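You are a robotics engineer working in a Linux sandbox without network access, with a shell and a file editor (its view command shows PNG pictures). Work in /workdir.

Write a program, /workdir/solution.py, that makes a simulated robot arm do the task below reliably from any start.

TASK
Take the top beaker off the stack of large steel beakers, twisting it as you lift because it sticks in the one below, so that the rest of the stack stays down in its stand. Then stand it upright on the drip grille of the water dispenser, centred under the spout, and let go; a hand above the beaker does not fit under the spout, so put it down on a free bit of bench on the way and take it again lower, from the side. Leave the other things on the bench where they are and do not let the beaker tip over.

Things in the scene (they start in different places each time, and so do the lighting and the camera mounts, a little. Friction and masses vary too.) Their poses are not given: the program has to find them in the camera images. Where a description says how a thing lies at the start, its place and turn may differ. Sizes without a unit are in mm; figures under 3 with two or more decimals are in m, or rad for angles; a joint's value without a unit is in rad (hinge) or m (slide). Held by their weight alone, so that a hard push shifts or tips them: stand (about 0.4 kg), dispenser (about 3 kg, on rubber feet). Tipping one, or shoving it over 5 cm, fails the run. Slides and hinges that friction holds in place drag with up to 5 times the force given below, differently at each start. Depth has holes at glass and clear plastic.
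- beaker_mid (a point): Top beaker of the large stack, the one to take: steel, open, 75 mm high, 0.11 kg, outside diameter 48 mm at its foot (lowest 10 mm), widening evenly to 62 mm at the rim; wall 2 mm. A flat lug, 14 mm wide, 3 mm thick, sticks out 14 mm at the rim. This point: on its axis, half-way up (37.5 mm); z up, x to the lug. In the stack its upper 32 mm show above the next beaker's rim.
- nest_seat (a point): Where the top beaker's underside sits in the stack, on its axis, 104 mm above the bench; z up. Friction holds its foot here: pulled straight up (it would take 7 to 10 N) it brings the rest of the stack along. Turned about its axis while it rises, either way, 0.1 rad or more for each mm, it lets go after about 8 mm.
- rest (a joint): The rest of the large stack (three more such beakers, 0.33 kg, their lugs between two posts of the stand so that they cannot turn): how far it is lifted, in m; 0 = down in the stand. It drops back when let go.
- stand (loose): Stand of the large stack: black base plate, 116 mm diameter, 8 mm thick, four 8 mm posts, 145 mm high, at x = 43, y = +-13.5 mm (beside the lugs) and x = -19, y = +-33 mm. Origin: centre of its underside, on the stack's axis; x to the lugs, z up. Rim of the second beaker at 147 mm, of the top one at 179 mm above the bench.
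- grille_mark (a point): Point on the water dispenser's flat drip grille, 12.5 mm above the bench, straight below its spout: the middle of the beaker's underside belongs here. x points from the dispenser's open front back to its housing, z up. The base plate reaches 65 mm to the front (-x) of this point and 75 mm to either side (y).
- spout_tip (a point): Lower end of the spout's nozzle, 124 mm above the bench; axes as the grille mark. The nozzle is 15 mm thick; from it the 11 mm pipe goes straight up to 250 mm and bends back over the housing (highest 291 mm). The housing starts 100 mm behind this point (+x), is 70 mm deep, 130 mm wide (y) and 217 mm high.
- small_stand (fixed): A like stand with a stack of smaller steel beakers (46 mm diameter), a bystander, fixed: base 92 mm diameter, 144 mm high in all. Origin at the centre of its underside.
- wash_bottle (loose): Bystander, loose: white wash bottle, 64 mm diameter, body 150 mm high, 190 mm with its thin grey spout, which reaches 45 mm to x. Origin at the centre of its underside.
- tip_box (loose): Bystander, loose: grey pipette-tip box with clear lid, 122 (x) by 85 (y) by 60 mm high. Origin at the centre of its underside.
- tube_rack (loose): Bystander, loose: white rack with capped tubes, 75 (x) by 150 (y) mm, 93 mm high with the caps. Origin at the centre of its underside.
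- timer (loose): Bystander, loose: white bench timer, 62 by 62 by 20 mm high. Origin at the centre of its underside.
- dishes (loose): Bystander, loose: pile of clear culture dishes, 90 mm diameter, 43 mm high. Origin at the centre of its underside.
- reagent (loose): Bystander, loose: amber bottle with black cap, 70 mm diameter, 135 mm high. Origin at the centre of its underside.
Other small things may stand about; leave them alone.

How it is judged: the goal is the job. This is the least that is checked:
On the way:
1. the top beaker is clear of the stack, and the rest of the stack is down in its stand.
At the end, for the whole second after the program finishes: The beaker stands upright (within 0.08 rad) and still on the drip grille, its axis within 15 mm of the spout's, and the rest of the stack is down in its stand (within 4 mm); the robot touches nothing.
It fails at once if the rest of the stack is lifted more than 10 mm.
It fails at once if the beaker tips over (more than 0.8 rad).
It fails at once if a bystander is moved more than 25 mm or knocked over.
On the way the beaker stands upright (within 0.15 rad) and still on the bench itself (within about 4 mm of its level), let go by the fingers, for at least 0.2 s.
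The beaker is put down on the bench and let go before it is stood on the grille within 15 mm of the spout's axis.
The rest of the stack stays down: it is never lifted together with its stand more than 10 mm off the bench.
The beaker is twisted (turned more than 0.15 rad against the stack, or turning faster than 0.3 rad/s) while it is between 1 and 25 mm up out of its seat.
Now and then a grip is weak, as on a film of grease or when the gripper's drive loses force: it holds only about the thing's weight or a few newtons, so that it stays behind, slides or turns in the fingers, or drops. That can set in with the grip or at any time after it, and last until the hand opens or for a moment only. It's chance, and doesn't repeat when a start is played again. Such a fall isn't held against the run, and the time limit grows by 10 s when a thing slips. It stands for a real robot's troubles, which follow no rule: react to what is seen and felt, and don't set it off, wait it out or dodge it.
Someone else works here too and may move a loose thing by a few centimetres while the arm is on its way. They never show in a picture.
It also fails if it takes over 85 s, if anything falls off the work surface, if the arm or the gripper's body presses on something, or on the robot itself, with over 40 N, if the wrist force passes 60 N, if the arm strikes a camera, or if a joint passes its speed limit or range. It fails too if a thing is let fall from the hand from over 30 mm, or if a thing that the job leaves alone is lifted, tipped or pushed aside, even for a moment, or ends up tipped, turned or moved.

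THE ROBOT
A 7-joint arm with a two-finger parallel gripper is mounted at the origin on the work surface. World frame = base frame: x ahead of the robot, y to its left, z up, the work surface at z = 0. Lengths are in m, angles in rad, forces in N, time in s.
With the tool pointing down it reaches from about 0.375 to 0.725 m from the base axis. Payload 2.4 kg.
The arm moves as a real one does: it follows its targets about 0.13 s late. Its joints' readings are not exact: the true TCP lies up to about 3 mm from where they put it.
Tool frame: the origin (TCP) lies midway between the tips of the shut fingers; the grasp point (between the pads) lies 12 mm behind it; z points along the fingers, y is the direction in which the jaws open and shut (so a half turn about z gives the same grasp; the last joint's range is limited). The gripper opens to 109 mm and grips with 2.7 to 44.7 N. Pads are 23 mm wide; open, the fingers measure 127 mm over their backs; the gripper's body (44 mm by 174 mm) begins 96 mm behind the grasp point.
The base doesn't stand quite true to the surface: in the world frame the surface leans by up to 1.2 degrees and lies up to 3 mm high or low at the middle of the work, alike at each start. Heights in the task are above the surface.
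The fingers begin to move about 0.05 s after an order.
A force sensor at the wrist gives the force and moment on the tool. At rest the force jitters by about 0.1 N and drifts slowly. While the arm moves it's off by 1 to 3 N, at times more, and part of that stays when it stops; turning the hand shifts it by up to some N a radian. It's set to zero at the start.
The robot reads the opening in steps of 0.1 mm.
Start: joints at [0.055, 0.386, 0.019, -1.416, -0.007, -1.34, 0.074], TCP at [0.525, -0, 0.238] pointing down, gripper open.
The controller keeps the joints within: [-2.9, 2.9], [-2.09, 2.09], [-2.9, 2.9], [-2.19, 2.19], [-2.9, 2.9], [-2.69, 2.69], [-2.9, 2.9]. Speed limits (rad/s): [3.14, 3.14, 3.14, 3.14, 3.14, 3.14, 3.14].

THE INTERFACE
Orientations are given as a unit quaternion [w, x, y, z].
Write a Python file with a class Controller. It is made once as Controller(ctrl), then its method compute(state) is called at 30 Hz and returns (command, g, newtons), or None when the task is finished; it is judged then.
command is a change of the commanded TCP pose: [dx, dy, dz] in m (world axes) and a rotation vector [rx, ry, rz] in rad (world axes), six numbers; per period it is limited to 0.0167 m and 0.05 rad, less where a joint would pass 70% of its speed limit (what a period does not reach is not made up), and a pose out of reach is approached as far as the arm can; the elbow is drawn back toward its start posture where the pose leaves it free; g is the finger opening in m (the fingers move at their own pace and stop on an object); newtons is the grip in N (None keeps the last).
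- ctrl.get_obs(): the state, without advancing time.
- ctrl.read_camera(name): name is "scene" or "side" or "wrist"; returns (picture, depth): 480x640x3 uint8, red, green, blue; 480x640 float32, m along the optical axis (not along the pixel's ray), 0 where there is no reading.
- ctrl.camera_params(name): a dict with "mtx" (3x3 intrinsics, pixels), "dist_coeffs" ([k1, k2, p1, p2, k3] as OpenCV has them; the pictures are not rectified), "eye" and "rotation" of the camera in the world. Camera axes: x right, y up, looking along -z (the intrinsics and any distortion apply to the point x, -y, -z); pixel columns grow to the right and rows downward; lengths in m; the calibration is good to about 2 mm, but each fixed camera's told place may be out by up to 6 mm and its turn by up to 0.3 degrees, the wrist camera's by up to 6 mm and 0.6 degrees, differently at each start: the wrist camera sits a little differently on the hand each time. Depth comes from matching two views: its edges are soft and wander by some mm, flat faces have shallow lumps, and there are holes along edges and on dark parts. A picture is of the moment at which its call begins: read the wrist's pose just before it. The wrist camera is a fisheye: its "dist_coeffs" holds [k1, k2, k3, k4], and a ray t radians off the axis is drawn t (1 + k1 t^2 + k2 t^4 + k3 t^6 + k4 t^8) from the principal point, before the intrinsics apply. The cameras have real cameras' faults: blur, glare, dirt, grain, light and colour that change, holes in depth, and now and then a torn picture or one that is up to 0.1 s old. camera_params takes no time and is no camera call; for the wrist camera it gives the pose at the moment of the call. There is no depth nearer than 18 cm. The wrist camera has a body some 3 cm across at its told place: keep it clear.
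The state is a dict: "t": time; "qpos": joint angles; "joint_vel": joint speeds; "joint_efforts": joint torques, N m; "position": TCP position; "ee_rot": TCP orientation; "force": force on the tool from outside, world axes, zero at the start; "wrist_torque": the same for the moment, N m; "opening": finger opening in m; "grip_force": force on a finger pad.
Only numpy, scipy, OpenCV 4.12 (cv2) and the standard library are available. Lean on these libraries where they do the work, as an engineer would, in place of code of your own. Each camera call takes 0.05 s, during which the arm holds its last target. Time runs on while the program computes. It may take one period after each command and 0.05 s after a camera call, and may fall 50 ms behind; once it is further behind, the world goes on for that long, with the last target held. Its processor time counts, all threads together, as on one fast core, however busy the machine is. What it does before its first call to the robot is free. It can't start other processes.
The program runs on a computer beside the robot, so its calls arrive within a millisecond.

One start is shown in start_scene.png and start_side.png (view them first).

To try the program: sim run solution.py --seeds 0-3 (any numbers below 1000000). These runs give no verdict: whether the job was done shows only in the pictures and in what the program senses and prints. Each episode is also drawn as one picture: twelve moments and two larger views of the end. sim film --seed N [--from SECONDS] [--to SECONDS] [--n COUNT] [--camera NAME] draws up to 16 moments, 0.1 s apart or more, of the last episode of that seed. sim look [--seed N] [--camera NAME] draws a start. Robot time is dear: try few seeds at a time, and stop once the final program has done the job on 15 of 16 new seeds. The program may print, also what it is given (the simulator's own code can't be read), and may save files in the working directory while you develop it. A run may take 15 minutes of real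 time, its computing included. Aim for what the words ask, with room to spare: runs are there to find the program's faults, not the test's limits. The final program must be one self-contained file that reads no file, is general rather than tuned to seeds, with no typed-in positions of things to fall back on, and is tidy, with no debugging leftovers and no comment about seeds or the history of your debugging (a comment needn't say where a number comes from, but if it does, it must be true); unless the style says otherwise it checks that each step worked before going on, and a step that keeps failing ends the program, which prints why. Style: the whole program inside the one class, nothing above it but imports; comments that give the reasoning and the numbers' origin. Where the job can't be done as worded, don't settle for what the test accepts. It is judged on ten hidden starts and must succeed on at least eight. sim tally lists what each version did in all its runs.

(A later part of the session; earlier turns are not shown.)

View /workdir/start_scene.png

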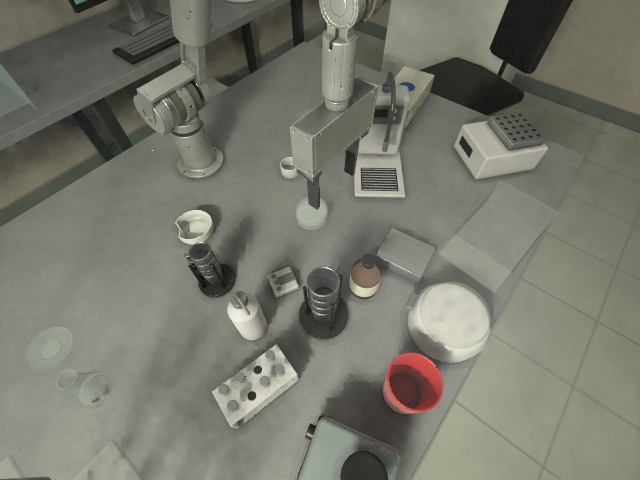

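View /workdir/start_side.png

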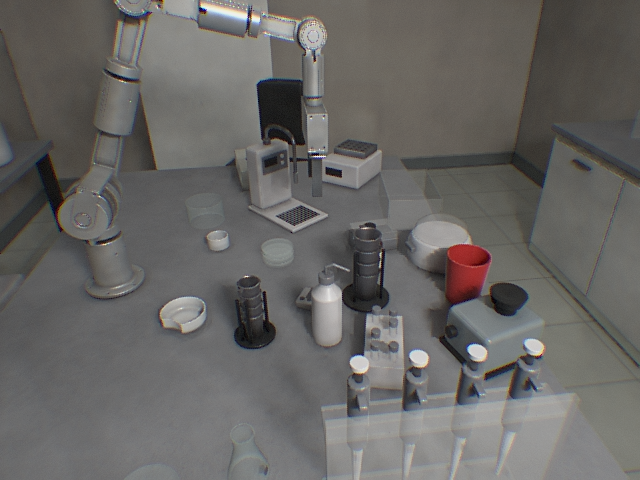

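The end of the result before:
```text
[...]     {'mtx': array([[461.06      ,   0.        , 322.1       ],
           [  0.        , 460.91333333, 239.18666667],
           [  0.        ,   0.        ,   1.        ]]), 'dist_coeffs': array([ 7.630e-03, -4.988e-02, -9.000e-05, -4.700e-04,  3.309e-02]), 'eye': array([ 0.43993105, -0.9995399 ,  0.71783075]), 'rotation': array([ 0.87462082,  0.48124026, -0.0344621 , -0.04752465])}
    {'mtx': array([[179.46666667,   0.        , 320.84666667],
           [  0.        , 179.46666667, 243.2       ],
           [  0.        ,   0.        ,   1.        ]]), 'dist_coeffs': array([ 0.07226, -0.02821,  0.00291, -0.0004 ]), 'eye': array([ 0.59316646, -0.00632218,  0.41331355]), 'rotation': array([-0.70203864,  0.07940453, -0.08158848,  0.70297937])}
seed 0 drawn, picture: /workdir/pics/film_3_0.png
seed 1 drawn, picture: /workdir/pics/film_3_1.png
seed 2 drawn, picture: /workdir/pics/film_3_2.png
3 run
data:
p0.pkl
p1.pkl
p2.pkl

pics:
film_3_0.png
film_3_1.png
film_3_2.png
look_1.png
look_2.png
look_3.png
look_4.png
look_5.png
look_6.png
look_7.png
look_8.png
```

```bash
cd /workdir; cat > lib.py <<'E'
import numpy as np, cv2, pickle
from scipy.spatial.transform import Rotation as Ro
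np.set_printoptions(precision=4,suppress=True,linewidth=160)
def Q(q): return Ro.from_quat(q,scalar_first=True).as_matrix()
def rays(par):
    u,v=np.meshgrid(np.arange(640.),np.arange(480.)); K=par['mtx']; k=par['dist_coeffs']
    if len(k)==5:
        n=cv2.undistortPoints(np.stack([u,v],-1).reshape(-1,1,2),K,k).reshape(480,640,2)
        return np.dstack([n[...,0],-n[...,1],-np.ones((480,640))])
    x=(u-K[0,2])/K[0,0]; y=(v-K[1,2])/K[1,1]; r=np.hypot(x,y)+1e-9
    t=np.linspace(0,1.75,500); rd=t*(1+k[0]*t**2+k[1]*t**4+k[2]*t**6+k[3]*t**8)
    th=np.minimum(np.interp(r,rd,t),1.5); s=np.tan(th)/r
    return np.dstack([x*s,-y*s,-np.ones((480,640))])
def cloud(s):
    return (rays(s['par'])*s['d'][...,None])@Q(s['par']['rotation']).T+s['par']['eye']
def col(a,lo,hi,m):
    c=cv2.applyColorMap(np.clip((a-lo)/(hi-lo)*255,0,255).astype(np.uint8),cv2.COLORMAP_TURBO); c[~m]=0; return c
E
cat > a.py <<'E'
from lib import *
from scipy.optimize import least_squares
log,sh=pickle.load(open('data/p0.pkl','rb'))
rows=[]
for i in [3,4,5,8,11,10]:
    s=sh[i]; P=cloud(s); rows.append(np.hstack([s['im'][...,::-1],col(P[...,2],-0.02,0.25,s['d']>0)]))
cv2.imwrite('m.png',np.vstack(rows[:3])); cv2.imwrite('m2.png',np.vstack(rows[3:]))
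for s in sh:
    if s['name']=='wrist':
        R=Q(s['obs']['ee_rot']); print(R.T@(s['par']['eye']-s['obs']['position']), (R.T@Q(s['par']['rotation'])).ravel())
def fk(q,d,sg):
    R=np.eye(3);p=np.zeros(3)
    for i,a in enumerate('zyzyzyz'):
        if i in(1,3,5): p=p+R[:,2]*d[i//2]
        R=R@Ro.from_euler(a,q[i]*sg[i]).as_matrix()
    return p+R[:,2]*d[3],R
L=log[::5]
for sg in [(1,1,1,-1,1,-1,1),(1,1,1,-1,1,-1,-1),(1,1,-1,-1,1,-1,1),(1,1,1,-1,-1,-1,1)]:
    r=least_squares(lambda d:np.concatenate([fk(l['qpos'],d,sg)[0]-l['position'] for l in L]),[.3,.4,.4,.3])
    print(sg,r.x,np.abs(r.fun).max(), [ (fk(l['qpos'],r.x,sg)[1].T@Q(l['ee_rot'])).ravel() for l in (L[0],L[-1])])
for l in log[::8]: print(round(l['t'],2),l['qpos'],l['position'],None if l['cp'] is None else l['position']-l['cp'],l['force'])
E
python3 a.py
```

View /workdir/m.png

View /workdir/m2.png

```text
[ 0.0673  0.0066 -0.1765] [-0.0003  0.9743  0.2252  1.      0.0004 -0.0006 -0.0007  0.2252 -0.9743]
[ 0.0673  0.0067 -0.1765] [-0.0003  0.9743  0.2252  1.      0.0005 -0.0007 -0.0008  0.2252 -0.9743]
[ 0.0673  0.0067 -0.1765] [-0.0003  0.9743  0.2252  1.      0.0005 -0.0007 -0.0008  0.2252 -0.9743]
[ 0.0672  0.0066 -0.1765] [-0.0003  0.9743  0.2252  1.      0.0005 -0.0007 -0.0008  0.2252 -0.9743]
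(1, 1, 1, -1, 1, -1, 1) [0.1905 0.4514 0.3614 0.2899] 0.03625250791063288 [array([-1., -0.,  0.,  0., -1., -0.,  0., -0.,  1.]), array([-1., -0., -0.,  0., -1., -0.,  0.,  0.,  1.])]
(1, 1, 1, -1, 1, -1, -1) [0.1905 0.4514 0.3614 0.2899] 0.03625250791063288 [array([-0.9886,  0.1503,  0.    , -0.1503, -0.9886,  0.    ,  0.    , -0.    ,  1.    ]), array([ 0.7009,  0.7132,  0.    , -0.7132,  0.7009, -0.    ,  0.    ,  0.    ,  1.    ])]
(1, 1, -1, -1, 1, -1, 1) [0.1763 0.4774 0.3532 0.3021] 0.09411832701743678 [array([-0.9992, -0.0406,  0.0014,  0.0407, -0.999 ,  0.0165,  0.0007,  0.0166,  0.9999]), array([-0.999 , -0.0427, -0.0124,  0.0422, -0.9983,  0.039 , -0.014 ,  0.0384,  0.9992])]
(1, 1, 1, -1, -1, -1, 1) [-0.3536  0.5053  0.3377 -0.2226] 0.11884678912878188 [array([-1.    , -0.0022, -0.0007,  0.0022, -1.    , -0.0091, -0.0007, -0.0091,  1.    ]), array([-0.1733,  0.429 , -0.8865,  0.2583, -0.8488, -0.4613, -0.9504, -0.3089,  0.0363])]
0.0 [ 0.0526  0.3882  0.022  -1.4164 -0.0047 -1.3379  0.0754] [0.5257 0.0011 0.2369] None [0. 0. 0.]
0.42 [ 0.0476  0.3852  0.0198 -1.4103 -0.0037 -1.3491  0.0603] [ 0.5242 -0.0024  0.2407] [ 0.0018  0.0156 -0.008 ] [-0.5563  1.8192 -0.521 ]
0.68 [-0.0144  0.3664  0.0071 -1.3739 -0.003  -1.4018 -0.0094] [ 0.5184 -0.0407  0.2636] [ 0.0034  0.0212 -0.0121] [-1.3087  0.7995 -0.2156]
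0.95 [-0.106   0.3549 -0.0042 -1.3063  0.0009 -1.4801 -0.1084] [ 0.5099 -0.0917  0.2937] [ 0.0032  0.0192 -0.0122] [-0.5347 -0.3779 -0.6653]
1.22 [-0.1874  0.3544 -0.0099 -1.2296  0.0024 -1.5548 -0.1917] [ 0.5019 -0.1351  0.3214] [ 0.001   0.0097 -0.0055] [ 0.6603 -0.0171 -0.5916]
1.48 [-0.2211  0.3587 -0.0079 -1.1934  0.0027 -1.5877 -0.2262] [ 0.4989 -0.1514  0.3319] [-0.0011 -0.0014  0.0019] [-0.0555  0.1065 -0.0814]
1.75 [-0.2242  0.3595 -0.0014 -1.1924  0.0011 -1.5894 -0.2267] [ 0.4994 -0.1507  0.3317] [-0.0006 -0.0007  0.0017] [ 0.1806  0.4212 -0.4621]
2.27 [-0.225   0.3542  0.0075 -1.2036 -0.0028 -1.5857 -0.2399] [ 0.4977 -0.148   0.3303] [ 0.0037 -0.0099  0.0009] [-0.4814 -0.0679  0.1087]
2.53 [-0.203   0.3105  0.0321 -1.2663 -0.0096 -1.5659 -0.3301] [ 0.4862 -0.1252  0.3298] [ 0.0073 -0.0174  0.0019] [-2.447  -0.2333  0.1651]
2.8 [-0.1618  0.2475  0.0682 -1.3555 -0.0163 -1.5396 -0.4738] [ 0.4679 -0.0881  0.3282] [ 0.0096 -0.0215  0.0024] [-1.3804 -0.2505 -1.1444]
3.07 [-0.1064  0.1819  0.1081 -1.4451 -0.0191 -1.5159 -0.6384] [ 0.4463 -0.0444  0.3263] [ 0.01   -0.0219  0.0026] [-3.381   0.0146  0.0851]
3.33 [-0.0437  0.1272  0.1435 -1.5169 -0.0191 -1.4987 -0.7963] [ 0.4252 -0.0026  0.3243] [ 0.0086 -0.0192  0.0027] [-4.2435 -1.5112 -0.6194]
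3.6 [ 0.0161  0.0914  0.166  -1.5629 -0.0162 -1.4889 -0.9132] [0.4085 0.0308 0.3228] [ 0.005  -0.0124  0.0024] [-5.899  -1.9553 -1.1173]
3.87 [ 0.0595  0.0771  0.1679 -1.5817 -0.0131 -1.4857 -0.9685] [0.3994 0.049  0.3218] [-0.0006 -0.001   0.0018] [-5.6954 -1.8924 -0.2808]
4.13 [ 0.073   0.0768  0.1491 -1.5822 -0.0119 -1.4837 -0.9744] [0.3988 0.0475 0.3217] [-0.0012 -0.0025  0.0017] [-5.43   -2.8963 -0.1232]
4.45 [ 0.088   0.0782  0.1314 -1.5811 -0.0007 -1.4792 -0.9857] [0.399  0.0505 0.3212] [-0.002  -0.0029  0.0022] [-5.2856 -2.1295 -0.2934]
4.72 [ 0.0682  0.0779  0.0937 -1.5847  0.0986 -1.4473 -1.1055] [0.4026 0.0623 0.3187] [-0.002  -0.0038  0.0033] [-5.9336 -2.8843  0.3609]
4.98 [-0.001   0.0838  0.044  -1.6043  0.2831 -1.4137 -1.3348] [0.4064 0.0763 0.315 ] [-0.0032 -0.0075  0.0047] [-5.4976 -2.9927  1.0664]
5.25 [-0.0976  0.1239  0.0034 -1.6316  0.4991 -1.4136 -1.6069] [0.4133 0.0903 0.3092] [-0.0015 -0.0116  0.004 ] [-6.4701 -4.8258  0.9031]
5.52 [-0.184   0.1843 -0.0021 -1.6582  0.6712 -1.4499 -1.8351] [0.418  0.1058 0.3038] [-0.0007 -0.0097  0.0025] [-6.6793 -4.5297  1.2779]
5.78 [-0.2352  0.2275  0.0104 -1.674   0.757  -1.4794 -1.9557] [0.4206 0.1146 0.3009] [ 0.0006 -0.0054  0.0009] [-6.1375 -4.5649  0.7709]
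6.05 [-0.2483  0.2319  0.0266 -1.6789  0.7704 -1.4852 -1.9681] [0.4196 0.1194 0.3015] [-0.0004 -0.0006  0.0015] [-6.4123 -4.0474  0.6882]
```

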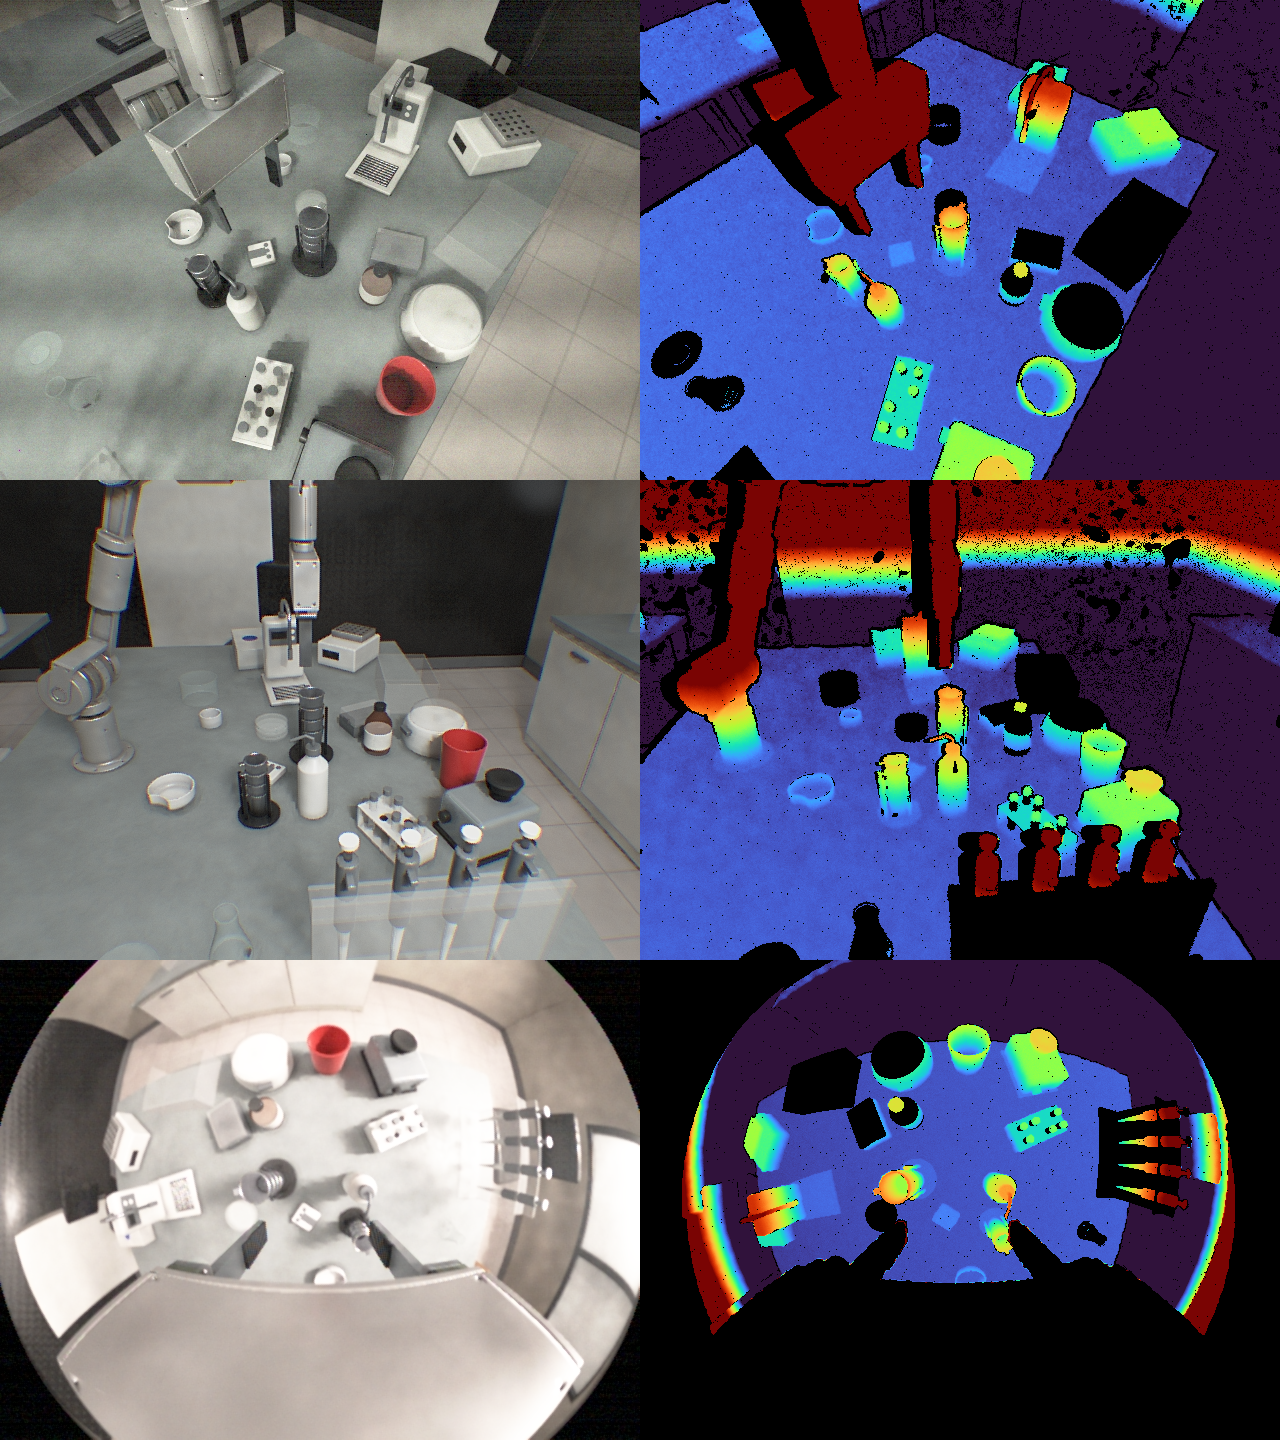

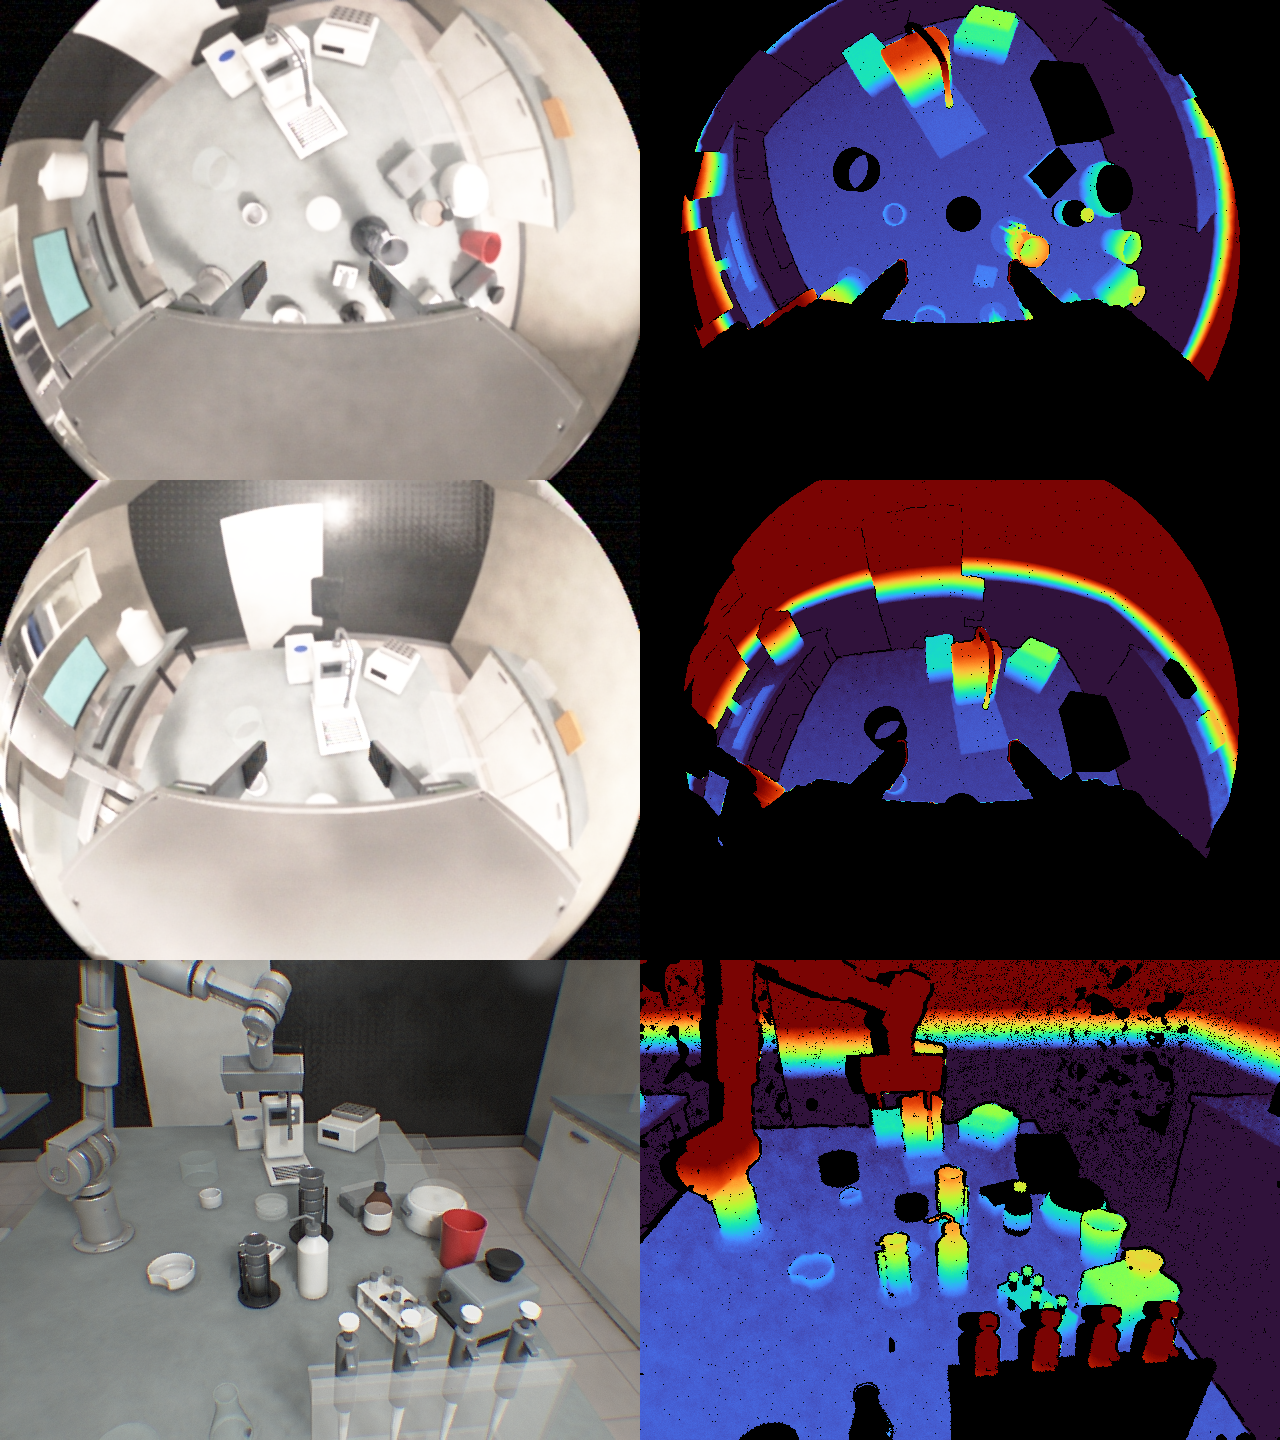

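```bash
cd /workdir; cat > a.py <<'E'
from lib import *
from scipy.optimize import least_squares
log,sh=pickle.load(open('data/p0.pkl','rb'))
sg=(1,1,1,-1,1,-1,1)
def Rs(q):
    R=np.eye(3);o=[R]
    for i,a in enumerate('zyzyzyz'):
        R=R@Ro.from_euler(a,q[i]*sg[i]).as_matrix(); o.append(R)
    return o
def solve(idx):
    A=np.vstack([np.stack([Rs(l['qpos'])[i][:,j] for i,j in idx],1) for l in log]); b=np.concatenate([l['position'] for l in log])
    x=np.linalg.lstsq(A,b,rcond=None)[0]; print(idx,x,np.abs(A@x-b).max(),np.linalg.cond(A))
solve([(0,2),(2,2),(4,2),(6,2)]+[(i,j) for i in range(1,8) for j in (0,)]+[(1,1),(3,1),(5,1),(7,1),(0,0),(0,1)])
# top views
rows=[]
for k in range(3):
  log,sh=pickle.load(open(f'data/p{k}.pkl','rb')); r=[]
  for i in [3,4,8]:
    s=sh[i]; P=cloud(s)[s['d']>0]; P=P[P[:,2]<0.3]; P=P[np.argsort(P[:,2])]
    H=np.full((600,600),-1.); u=((0.6-P[:,1])/.002).astype(int); v=((1.0-P[:,0])/.002).astype(int); m=(u>=0)&(u<600)&(v>=0)&(v<600); H[v[m],u[m]]=P[m,2]
    c=col(H,-.02,.25,H>-1)[:520]
    for y in range(0,600,50): c[:,y]=c[:,y]//2+50
    for y in range(0,520,50): c[y]=c[y]//2+50
    r.append(c)
    m=(abs(P[:,2])<.025)&(P[:,0]>.2)&(P[:,0]<.8)&(abs(P[:,1])<.45); X=P[m]
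    for t in (.01,.005,.003,.003):
        A=np.c_[X[:,0]-.5,X[:,1],np.ones(len(X))]; w=np.linalg.lstsq(A,X[:,2],rcond=None)[0]; e=A@w-X[:,2]; X=X[abs(e)<t]
    print(k,s['name'],w,e.std())
  rows.append(np.hstack(r))
cv2.imwrite('m.png',np.vstack(rows))
E
python3 a.py
```

View /workdir/m.png

```text
[(0, 2), (2, 2), (4, 2), (6, 2), (1, 0), (2, 0), (3, 0), (4, 0), (5, 0), (6, 0), (7, 0), (1, 1), (3, 1), (5, 1), (7, 1), (0, 0), (0, 1)] [ 0.2257  0.4677  0.356   0.3385 -0.      0.     -0.      0.     -0.      0.      0.      0.0637 -0.0632 -0.0361 -0.     -0.     -0.    ] 2.977219165645195e-15 663.614221264038
0 scene [-0.004  -0.0101  0.0075] 0.00146102729576125
0 side [-0.0041 -0.012   0.0018] 0.001455292589211751
0 wrist [-0.0025 -0.0145  0.002 ] 0.0009587523258062391
1 scene [ 0.0009 -0.0086  0.0018] 0.0014688444254624027
1 side [ 0.0049 -0.0127  0.0014] 0.0014706903697335042
1 wrist [ 0.01   -0.0172  0.0023] 0.0009554645895496624
2 scene [ 0.0011 -0.0108  0.0003] 0.0014313961158965358
2 side [-0.0003 -0.0147 -0.0026] 0.001479957290441054
2 wrist [ 0.0028 -0.0172  0.0038] 0.0009536357420719446
```

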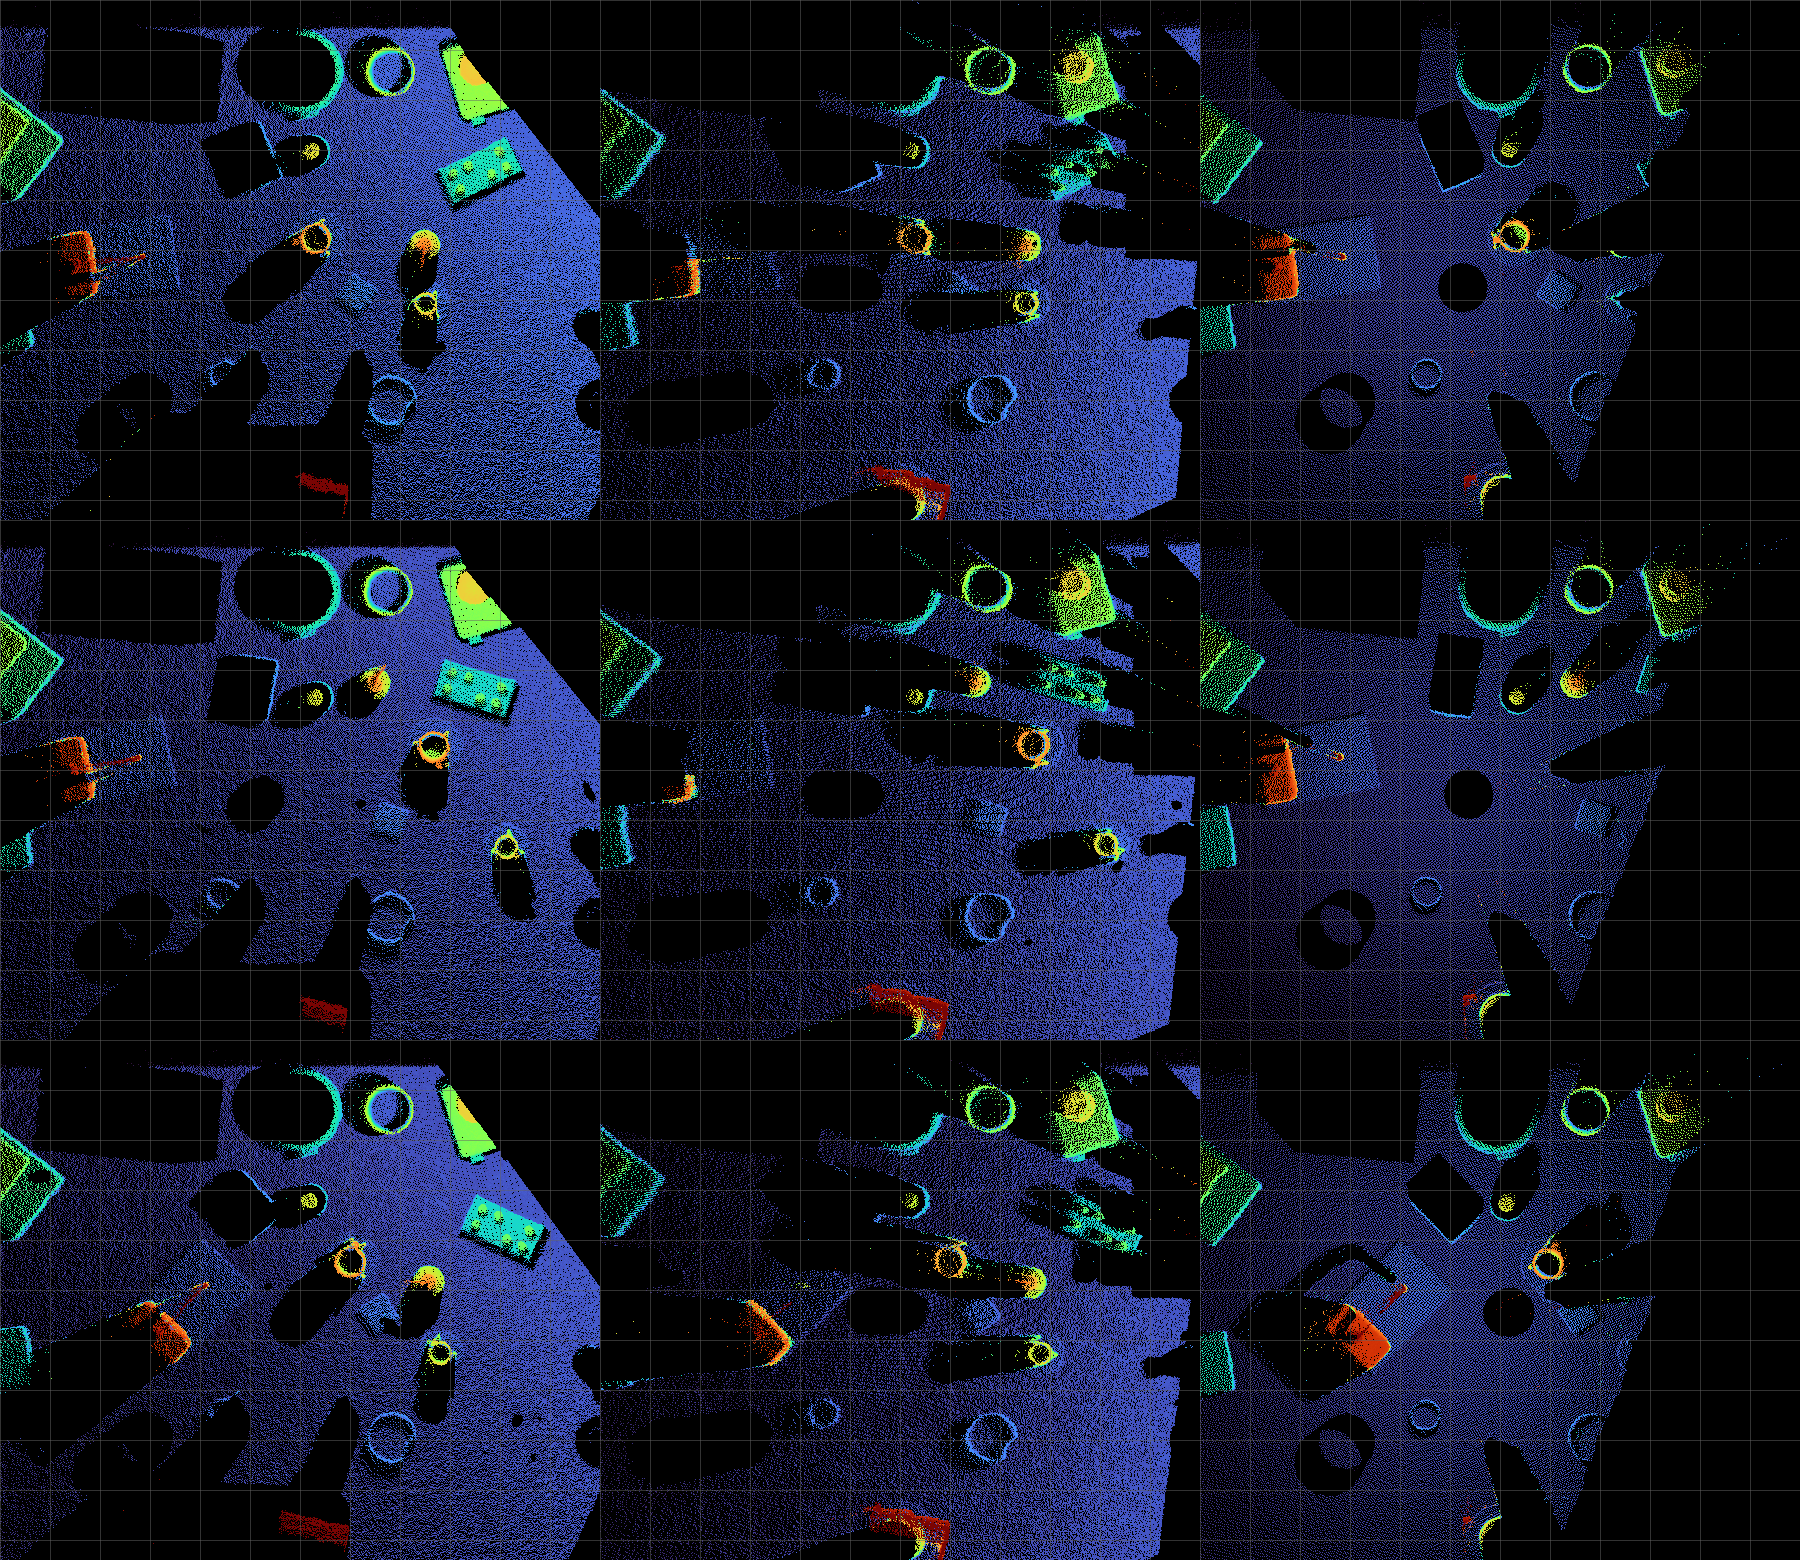

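```bash
cd /workdir; cat >> lib.py <<'E'
def plot(a,b,c,xr,yr,lo,hi,px=600,grid=.01,rad=1):
    s=px/(xr[1]-xr[0]); H=int((yr[1]-yr[0])*s); im=np.zeros((H,px,3),np.uint8)
    for x in np.arange(np.ceil(xr[0]/grid),xr[1]/grid): im[:,min(px-1,int((x*grid-xr[0])*s))]=110 if x==0 else 70 if x%5==0 else 35
    for y in np.arange(np.ceil(yr[0]/grid),yr[1]/grid): im[min(H-1,int((yr[1]-y*grid)*s))]=110 if y==0 else 70 if y%5==0 else 35
    o=np.argsort(c); a,b,c=a[o],b[o],c[o]
    u=((a-xr[0])*s).astype(int); v=((yr[1]-b)*s).astype(int); m=(u>=0)&(u<px-rad)&(v>=0)&(v<H-rad)
    if m.any():
      C=col(c[m][:,None],lo,hi,np.ones((m.sum(),1),bool))[:,0]
      for i in range(rad+1):
        for j in range(rad+1): im[v[m]+i,u[m]+j]=C
    return im
E
cat > a.py <<'E'
from lib import *
log,sh=pickle.load(open('data/p0.pkl','rb'))
r1=[];r2=[];r3=[]
for i in [2,3,4,8]:
    s=sh[i]; P=cloud(s)[s['d']>0]-[.525,-.03,0]; P=P[(np.hypot(P[:,0],P[:,1])<.08)&(P[:,2]<.22)]
    r1.append(plot(P[:,0],P[:,1],P[:,2],(-.08,.08),(-.08,.08),.1,.2,450))
    r2.append(plot(np.hypot(P[:,0],P[:,1]),P[:,2],P[:,0],(0,.16),(-.01,.2),-.05,.05,450))
for i in [3,4,8,11]:
    s=sh[i]; P=cloud(s)[s['d']>0]-[.487,.315,0]; P=P[(np.hypot(P[:,0],P[:,1])<.2)&(P[:,2]<.32)]
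    r3.append(np.vstack([plot(P[:,0],P[:,1],P[:,2],(-.125,.125),(-.1,.2),-.02,.3,450,rad=0),plot(P[:,1],P[:,2],P[:,0],(-.1,.2),(-.02,.32),-.1,.1,450,rad=0)]))
cv2.imwrite('m.png',np.vstack([np.hstack(r1),np.hstack(r2)])); cv2.imwrite('m2.png',np.hstack(r3))
T=[]
for k in range(3):
  log,sh=pickle.load(open(f'data/p{k}.pkl','rb'))
  for s in sh:
    if s['name']!='wrist':
        P=cloud(s)[s['d']>0]; P=P[P[:,2]>.22]; P=(P-s['obs']['position'])@Q(s['obs']['ee_rot']); T.append(P[(abs(P[:,:2]).max(1)<.14)&(P[:,2]<.01)&(P[:,2]>-.45)])
P=np.vstack(T)
cv2.imwrite('m3.png',np.hstack([plot(P[:,0],P[:,2],P[:,1],(-.14,.14),(-.45,.02),-.1,.1,600,rad=0),plot(P[:,1],P[:,2],P[:,0],(-.14,.14),(-.45,.02),-.1,.1,600,rad=0)]))
E
python3 a.py
```

View /workdir/m.png

View /workdir/m2.png

View /workdir/m3.png

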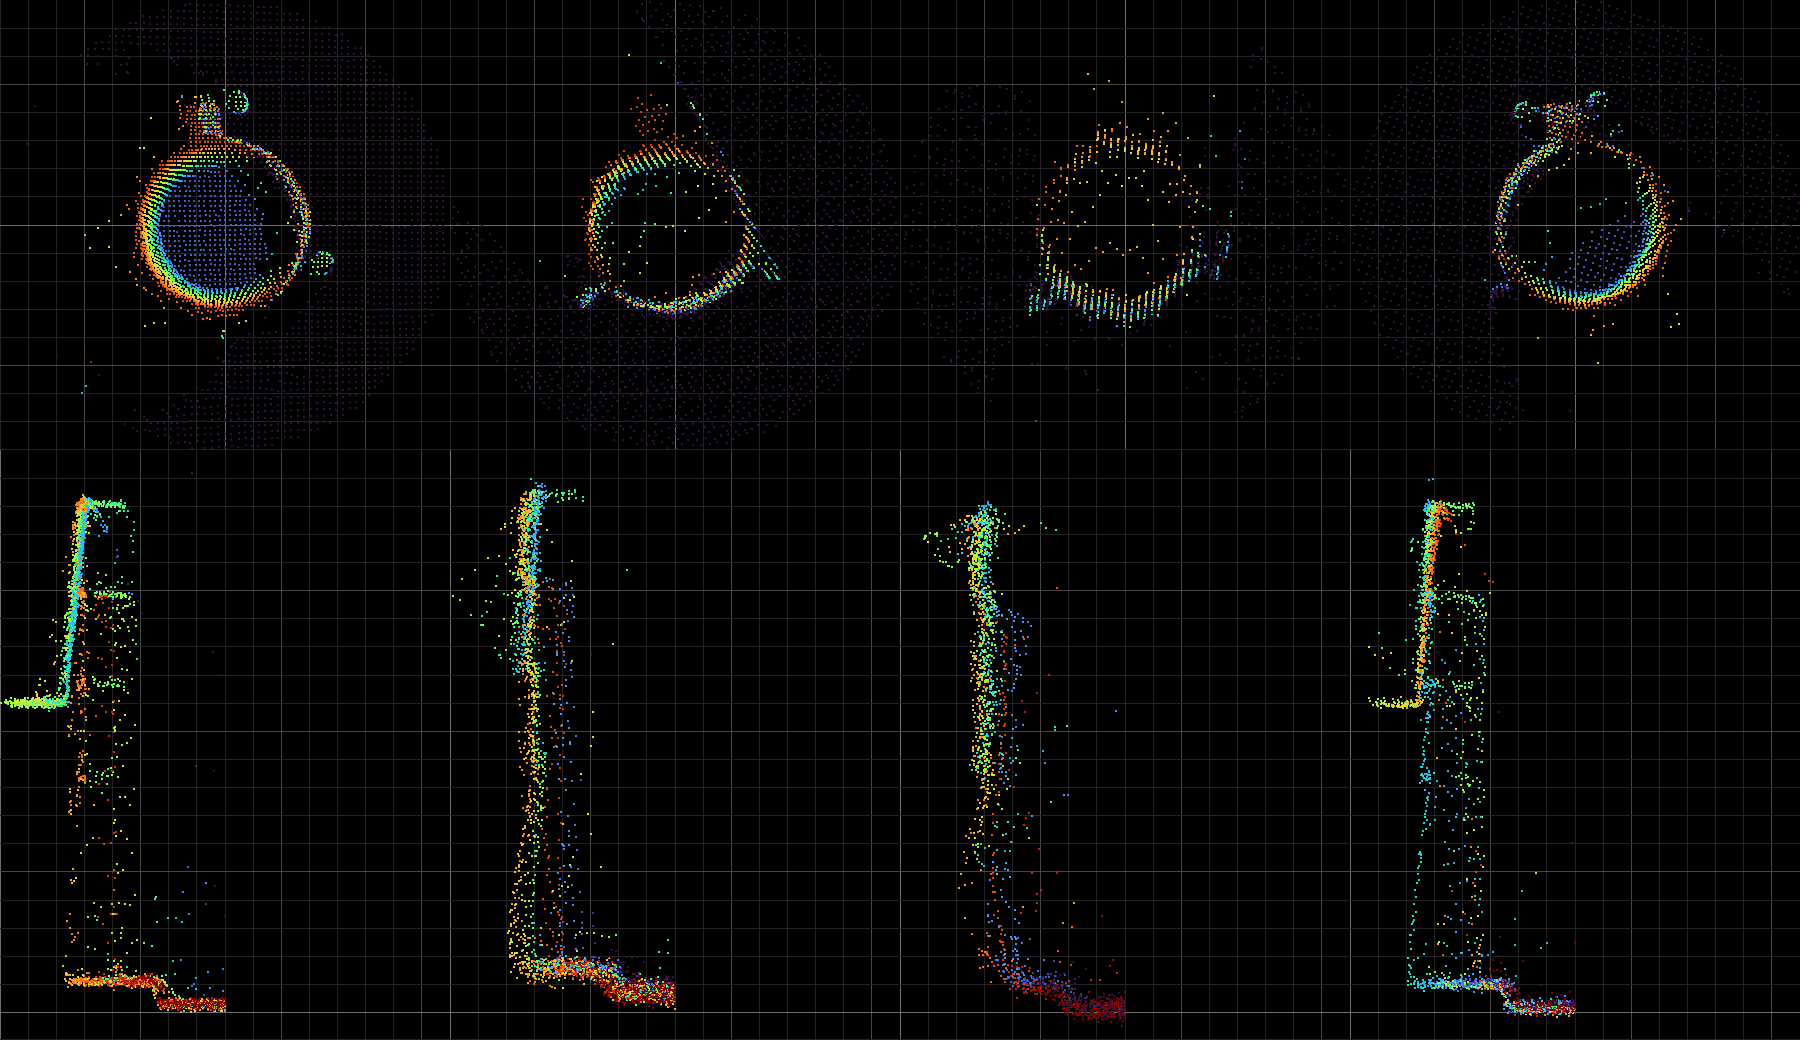

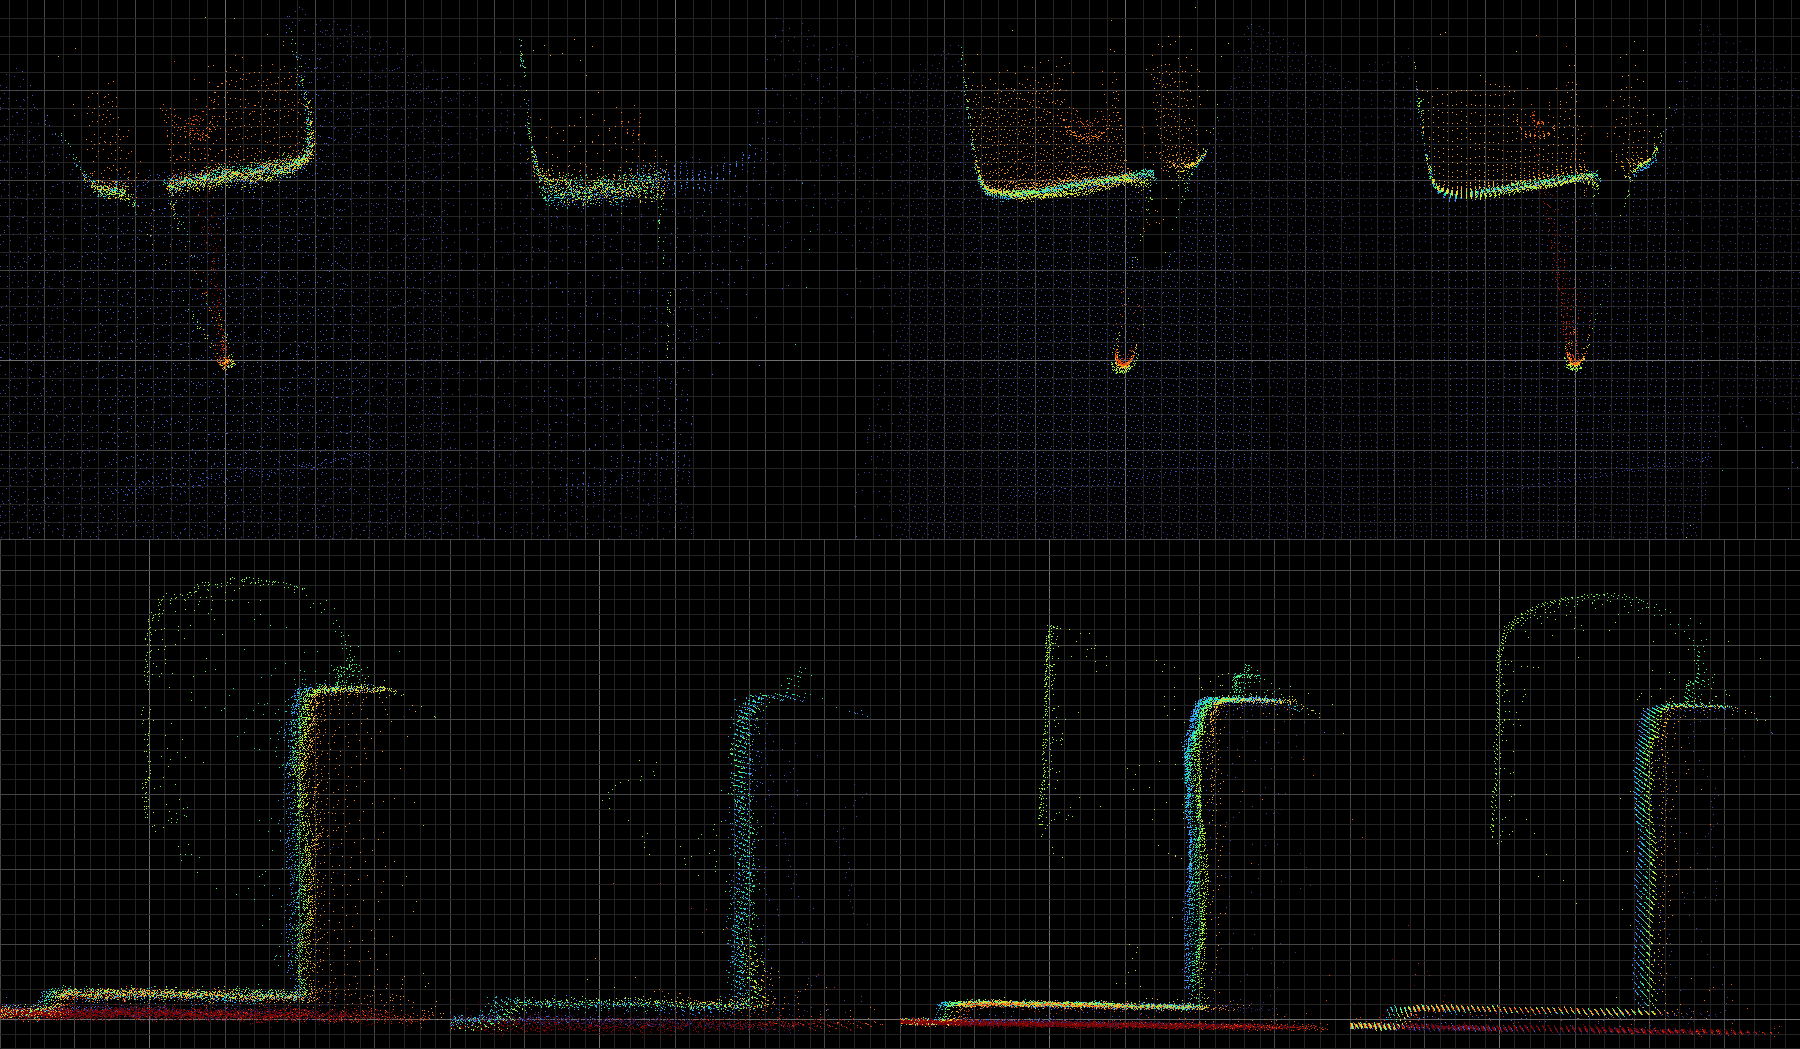

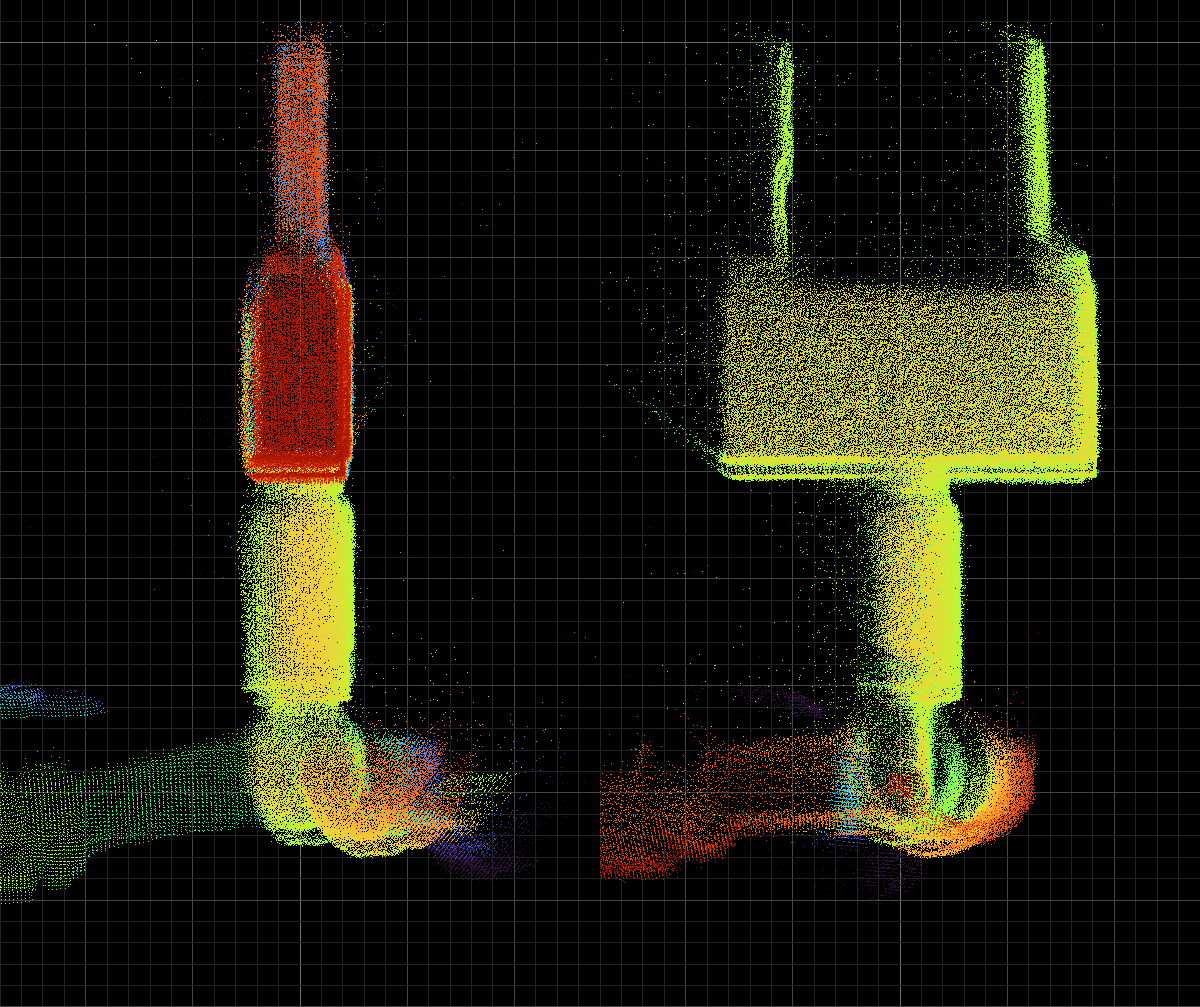

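```bash
cd /workdir; cat > a.py <<'E'
from lib import *
log,sh=pickle.load(open('data/p0.pkl','rb'))
sg=(1,1,1,-1,1,-1,1)
off=np.array([[0,0,0],[0,.0637,.2257],[0,0,0],[0,-.0632,.4677],[0,0,0],[0,-.0361,.356],[0,0,0],[0,0,.3385]])
def fk(q):
    R=np.eye(3);p=np.zeros(3);A=[];O=[]
    for i,a in enumerate('zyzyzyz'):
        A.append(R[:,2 if a=='z' else 1]*sg[i]);O.append(p)
        R=R@Ro.from_euler(a,q[i]*sg[i]).as_matrix(); p=p+R@off[i+1]
    A=np.array(A);O=np.array(O)
    return p,R@np.diag([-1,-1,1]),np.vstack([np.cross(A,p-O).T,A.T])
print(fk(log[-1]['qpos'])[0],log[-1]['position'])
q0=np.array([0.055, 0.386, 0.019, -1.416, -0.007, -1.34, 0.074])
L=[l for l in log if l['cp'] is not None]
for name,W in [('all',np.ones(7)),('no7',np.r_[np.ones(6),0]),('3',np.eye(7)[2]),('no17',np.r_[0,np.ones(5),0]),('2-4',np.r_[0,1,1,1,0,0,0])]:
  for k in [.01,.02,.03,.05,.1,.2]:
    q=q0.copy();E=[]
    for l in L:
        for it in range(2):
            p,R,J=fk(q); e=np.r_[l['cp']-p,(l['cR']*Ro.from_matrix(R).inv()).as_rotvec()]; Ji=np.linalg.pinv(J)
            q=q+Ji@e+(k*(np.eye(7)-Ji@J)@(W*(q0-q)) if it==0 else 0)
        E.append(q)
    E=np.array(E)[:-4]-np.array([l['qpos'] for l in L])[4:]
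    print(name,k,np.sqrt((E[:,2]**2).mean()).round(4),q)
print(log[-1]['qpos'])
for s in sh:
    if s['name']=='wrist': d=s['d']; print(d[d>0].min(), np.linalg.norm(rays(s['par'])*d[...,None],axis=2)[d>0].min())
E
python3 a.py
```

```text
[0.4193 0.1201 0.3015] [0.4193 0.1201 0.3015]
all 0.01 0.0327 [-0.2838  0.2296  0.0731 -1.6858  0.7631 -1.4768 -1.9566]
all 0.02 0.0244 [-0.2863  0.2292  0.0762 -1.6862  0.7626 -1.4763 -1.9561]
all 0.03 0.023 [-0.2936  0.228   0.0852 -1.6876  0.7611 -1.4748 -1.9545]
all 0.05 0.0268 [-0.3066  0.2259  0.1014 -1.69    0.7586 -1.4722 -1.9518]
all 0.1 0.0362 [-0.3205  0.2236  0.1186 -1.6926  0.7559 -1.4694 -1.9489]
all 0.2 0.0432 [-0.3246  0.223   0.1237 -1.6934  0.7551 -1.4686 -1.948 ]
no7 0.01 0.0254 [-0.2266  0.2399  0.0012 -1.675   0.7753 -1.4889 -1.9691]
no7 0.02 0.0399 [-0.2022  0.2446 -0.0296 -1.6704  0.7808 -1.4943 -1.9747]
no7 0.03 0.0516 [-0.1933  0.2463 -0.0409 -1.6688  0.783  -1.4964 -1.9768]
no7 0.05 0.0645 [-0.1878  0.2475 -0.0479 -1.6677  0.7843 -1.4976 -1.978 ]
no7 0.1 0.076 [-0.1859  0.2479 -0.0504 -1.6674  0.7847 -1.4981 -1.9785]
no7 0.2 0.0821 [-0.1857  0.2479 -0.0505 -1.6673  0.7848 -1.4981 -1.9785]
3 0.01 0.0325 [-0.2694  0.2321  0.055  -1.6831  0.766  -1.4798 -1.9597]
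3 0.02 0.0163 [-0.2503  0.2355  0.0311 -1.6795  0.7701 -1.4838 -1.9639]
3 0.03 0.006 [-0.2401  0.2374  0.0182 -1.6776  0.7723 -1.486  -1.9661]
3 0.05 0.0172 [-0.2333  0.2386  0.0097 -1.6763  0.7738 -1.4875 -1.9676]
3 0.1 0.0403 [-0.2366  0.238   0.0139 -1.6769  0.773  -1.4868 -1.9669]
3 0.2 0.0565 [-0.2407  0.2372  0.019  -1.6777  0.7721 -1.4859 -1.966 ]
no17 0.01 0.0277 [-0.2713  0.2318  0.0574 -1.6834  0.7656 -1.4794 -1.9593]
no17 0.02 0.0073 [-0.2574  0.2342  0.04   -1.6808  0.7685 -1.4823 -1.9623]
no17 0.03 0.0114 [-0.254   0.2348  0.0358 -1.6802  0.7693 -1.483  -1.963 ]
no17 0.05 0.0356 [-0.2612  0.2335  0.0448 -1.6815  0.7677 -1.4815 -1.9615]
no17 0.1 0.0673 [-0.2858  0.2293  0.0756 -1.6862  0.7627 -1.4764 -1.9562]
no17 0.2 0.0888 [-0.3014  0.2267  0.0949 -1.6891  0.7596 -1.4732 -1.9529]
2-4 0.01 0.0252 [-0.2531  0.235   0.0346 -1.68    0.7695 -1.4832 -1.9633]
2-4 0.02 0.0073 [-0.2229  0.2406 -0.0034 -1.6743  0.7761 -1.4897 -1.97  ]
2-4 0.03 0.0184 [-0.2055  0.2439 -0.0254 -1.6711  0.7801 -1.4936 -1.9739]
2-4 0.05 0.0428 [-0.1913  0.2467 -0.0434 -1.6684  0.7834 -1.4968 -1.9772]
2-4 0.1 0.0733 [-0.19    0.247  -0.0451 -1.6681  0.7838 -1.4971 -1.9775]
2-4 0.2 0.0925 [-0.1933  0.2463 -0.0409 -1.6688  0.783  -1.4964 -1.9767]
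[-0.2503  0.2319  0.0303 -1.6798  0.7709 -1.4853 -1.968 ]
0.18002103 0.18860045183658622
0.18000682 0.18894174715135859
0.18000007 0.1888391086550115
0.18000855 0.18894506720534318
```

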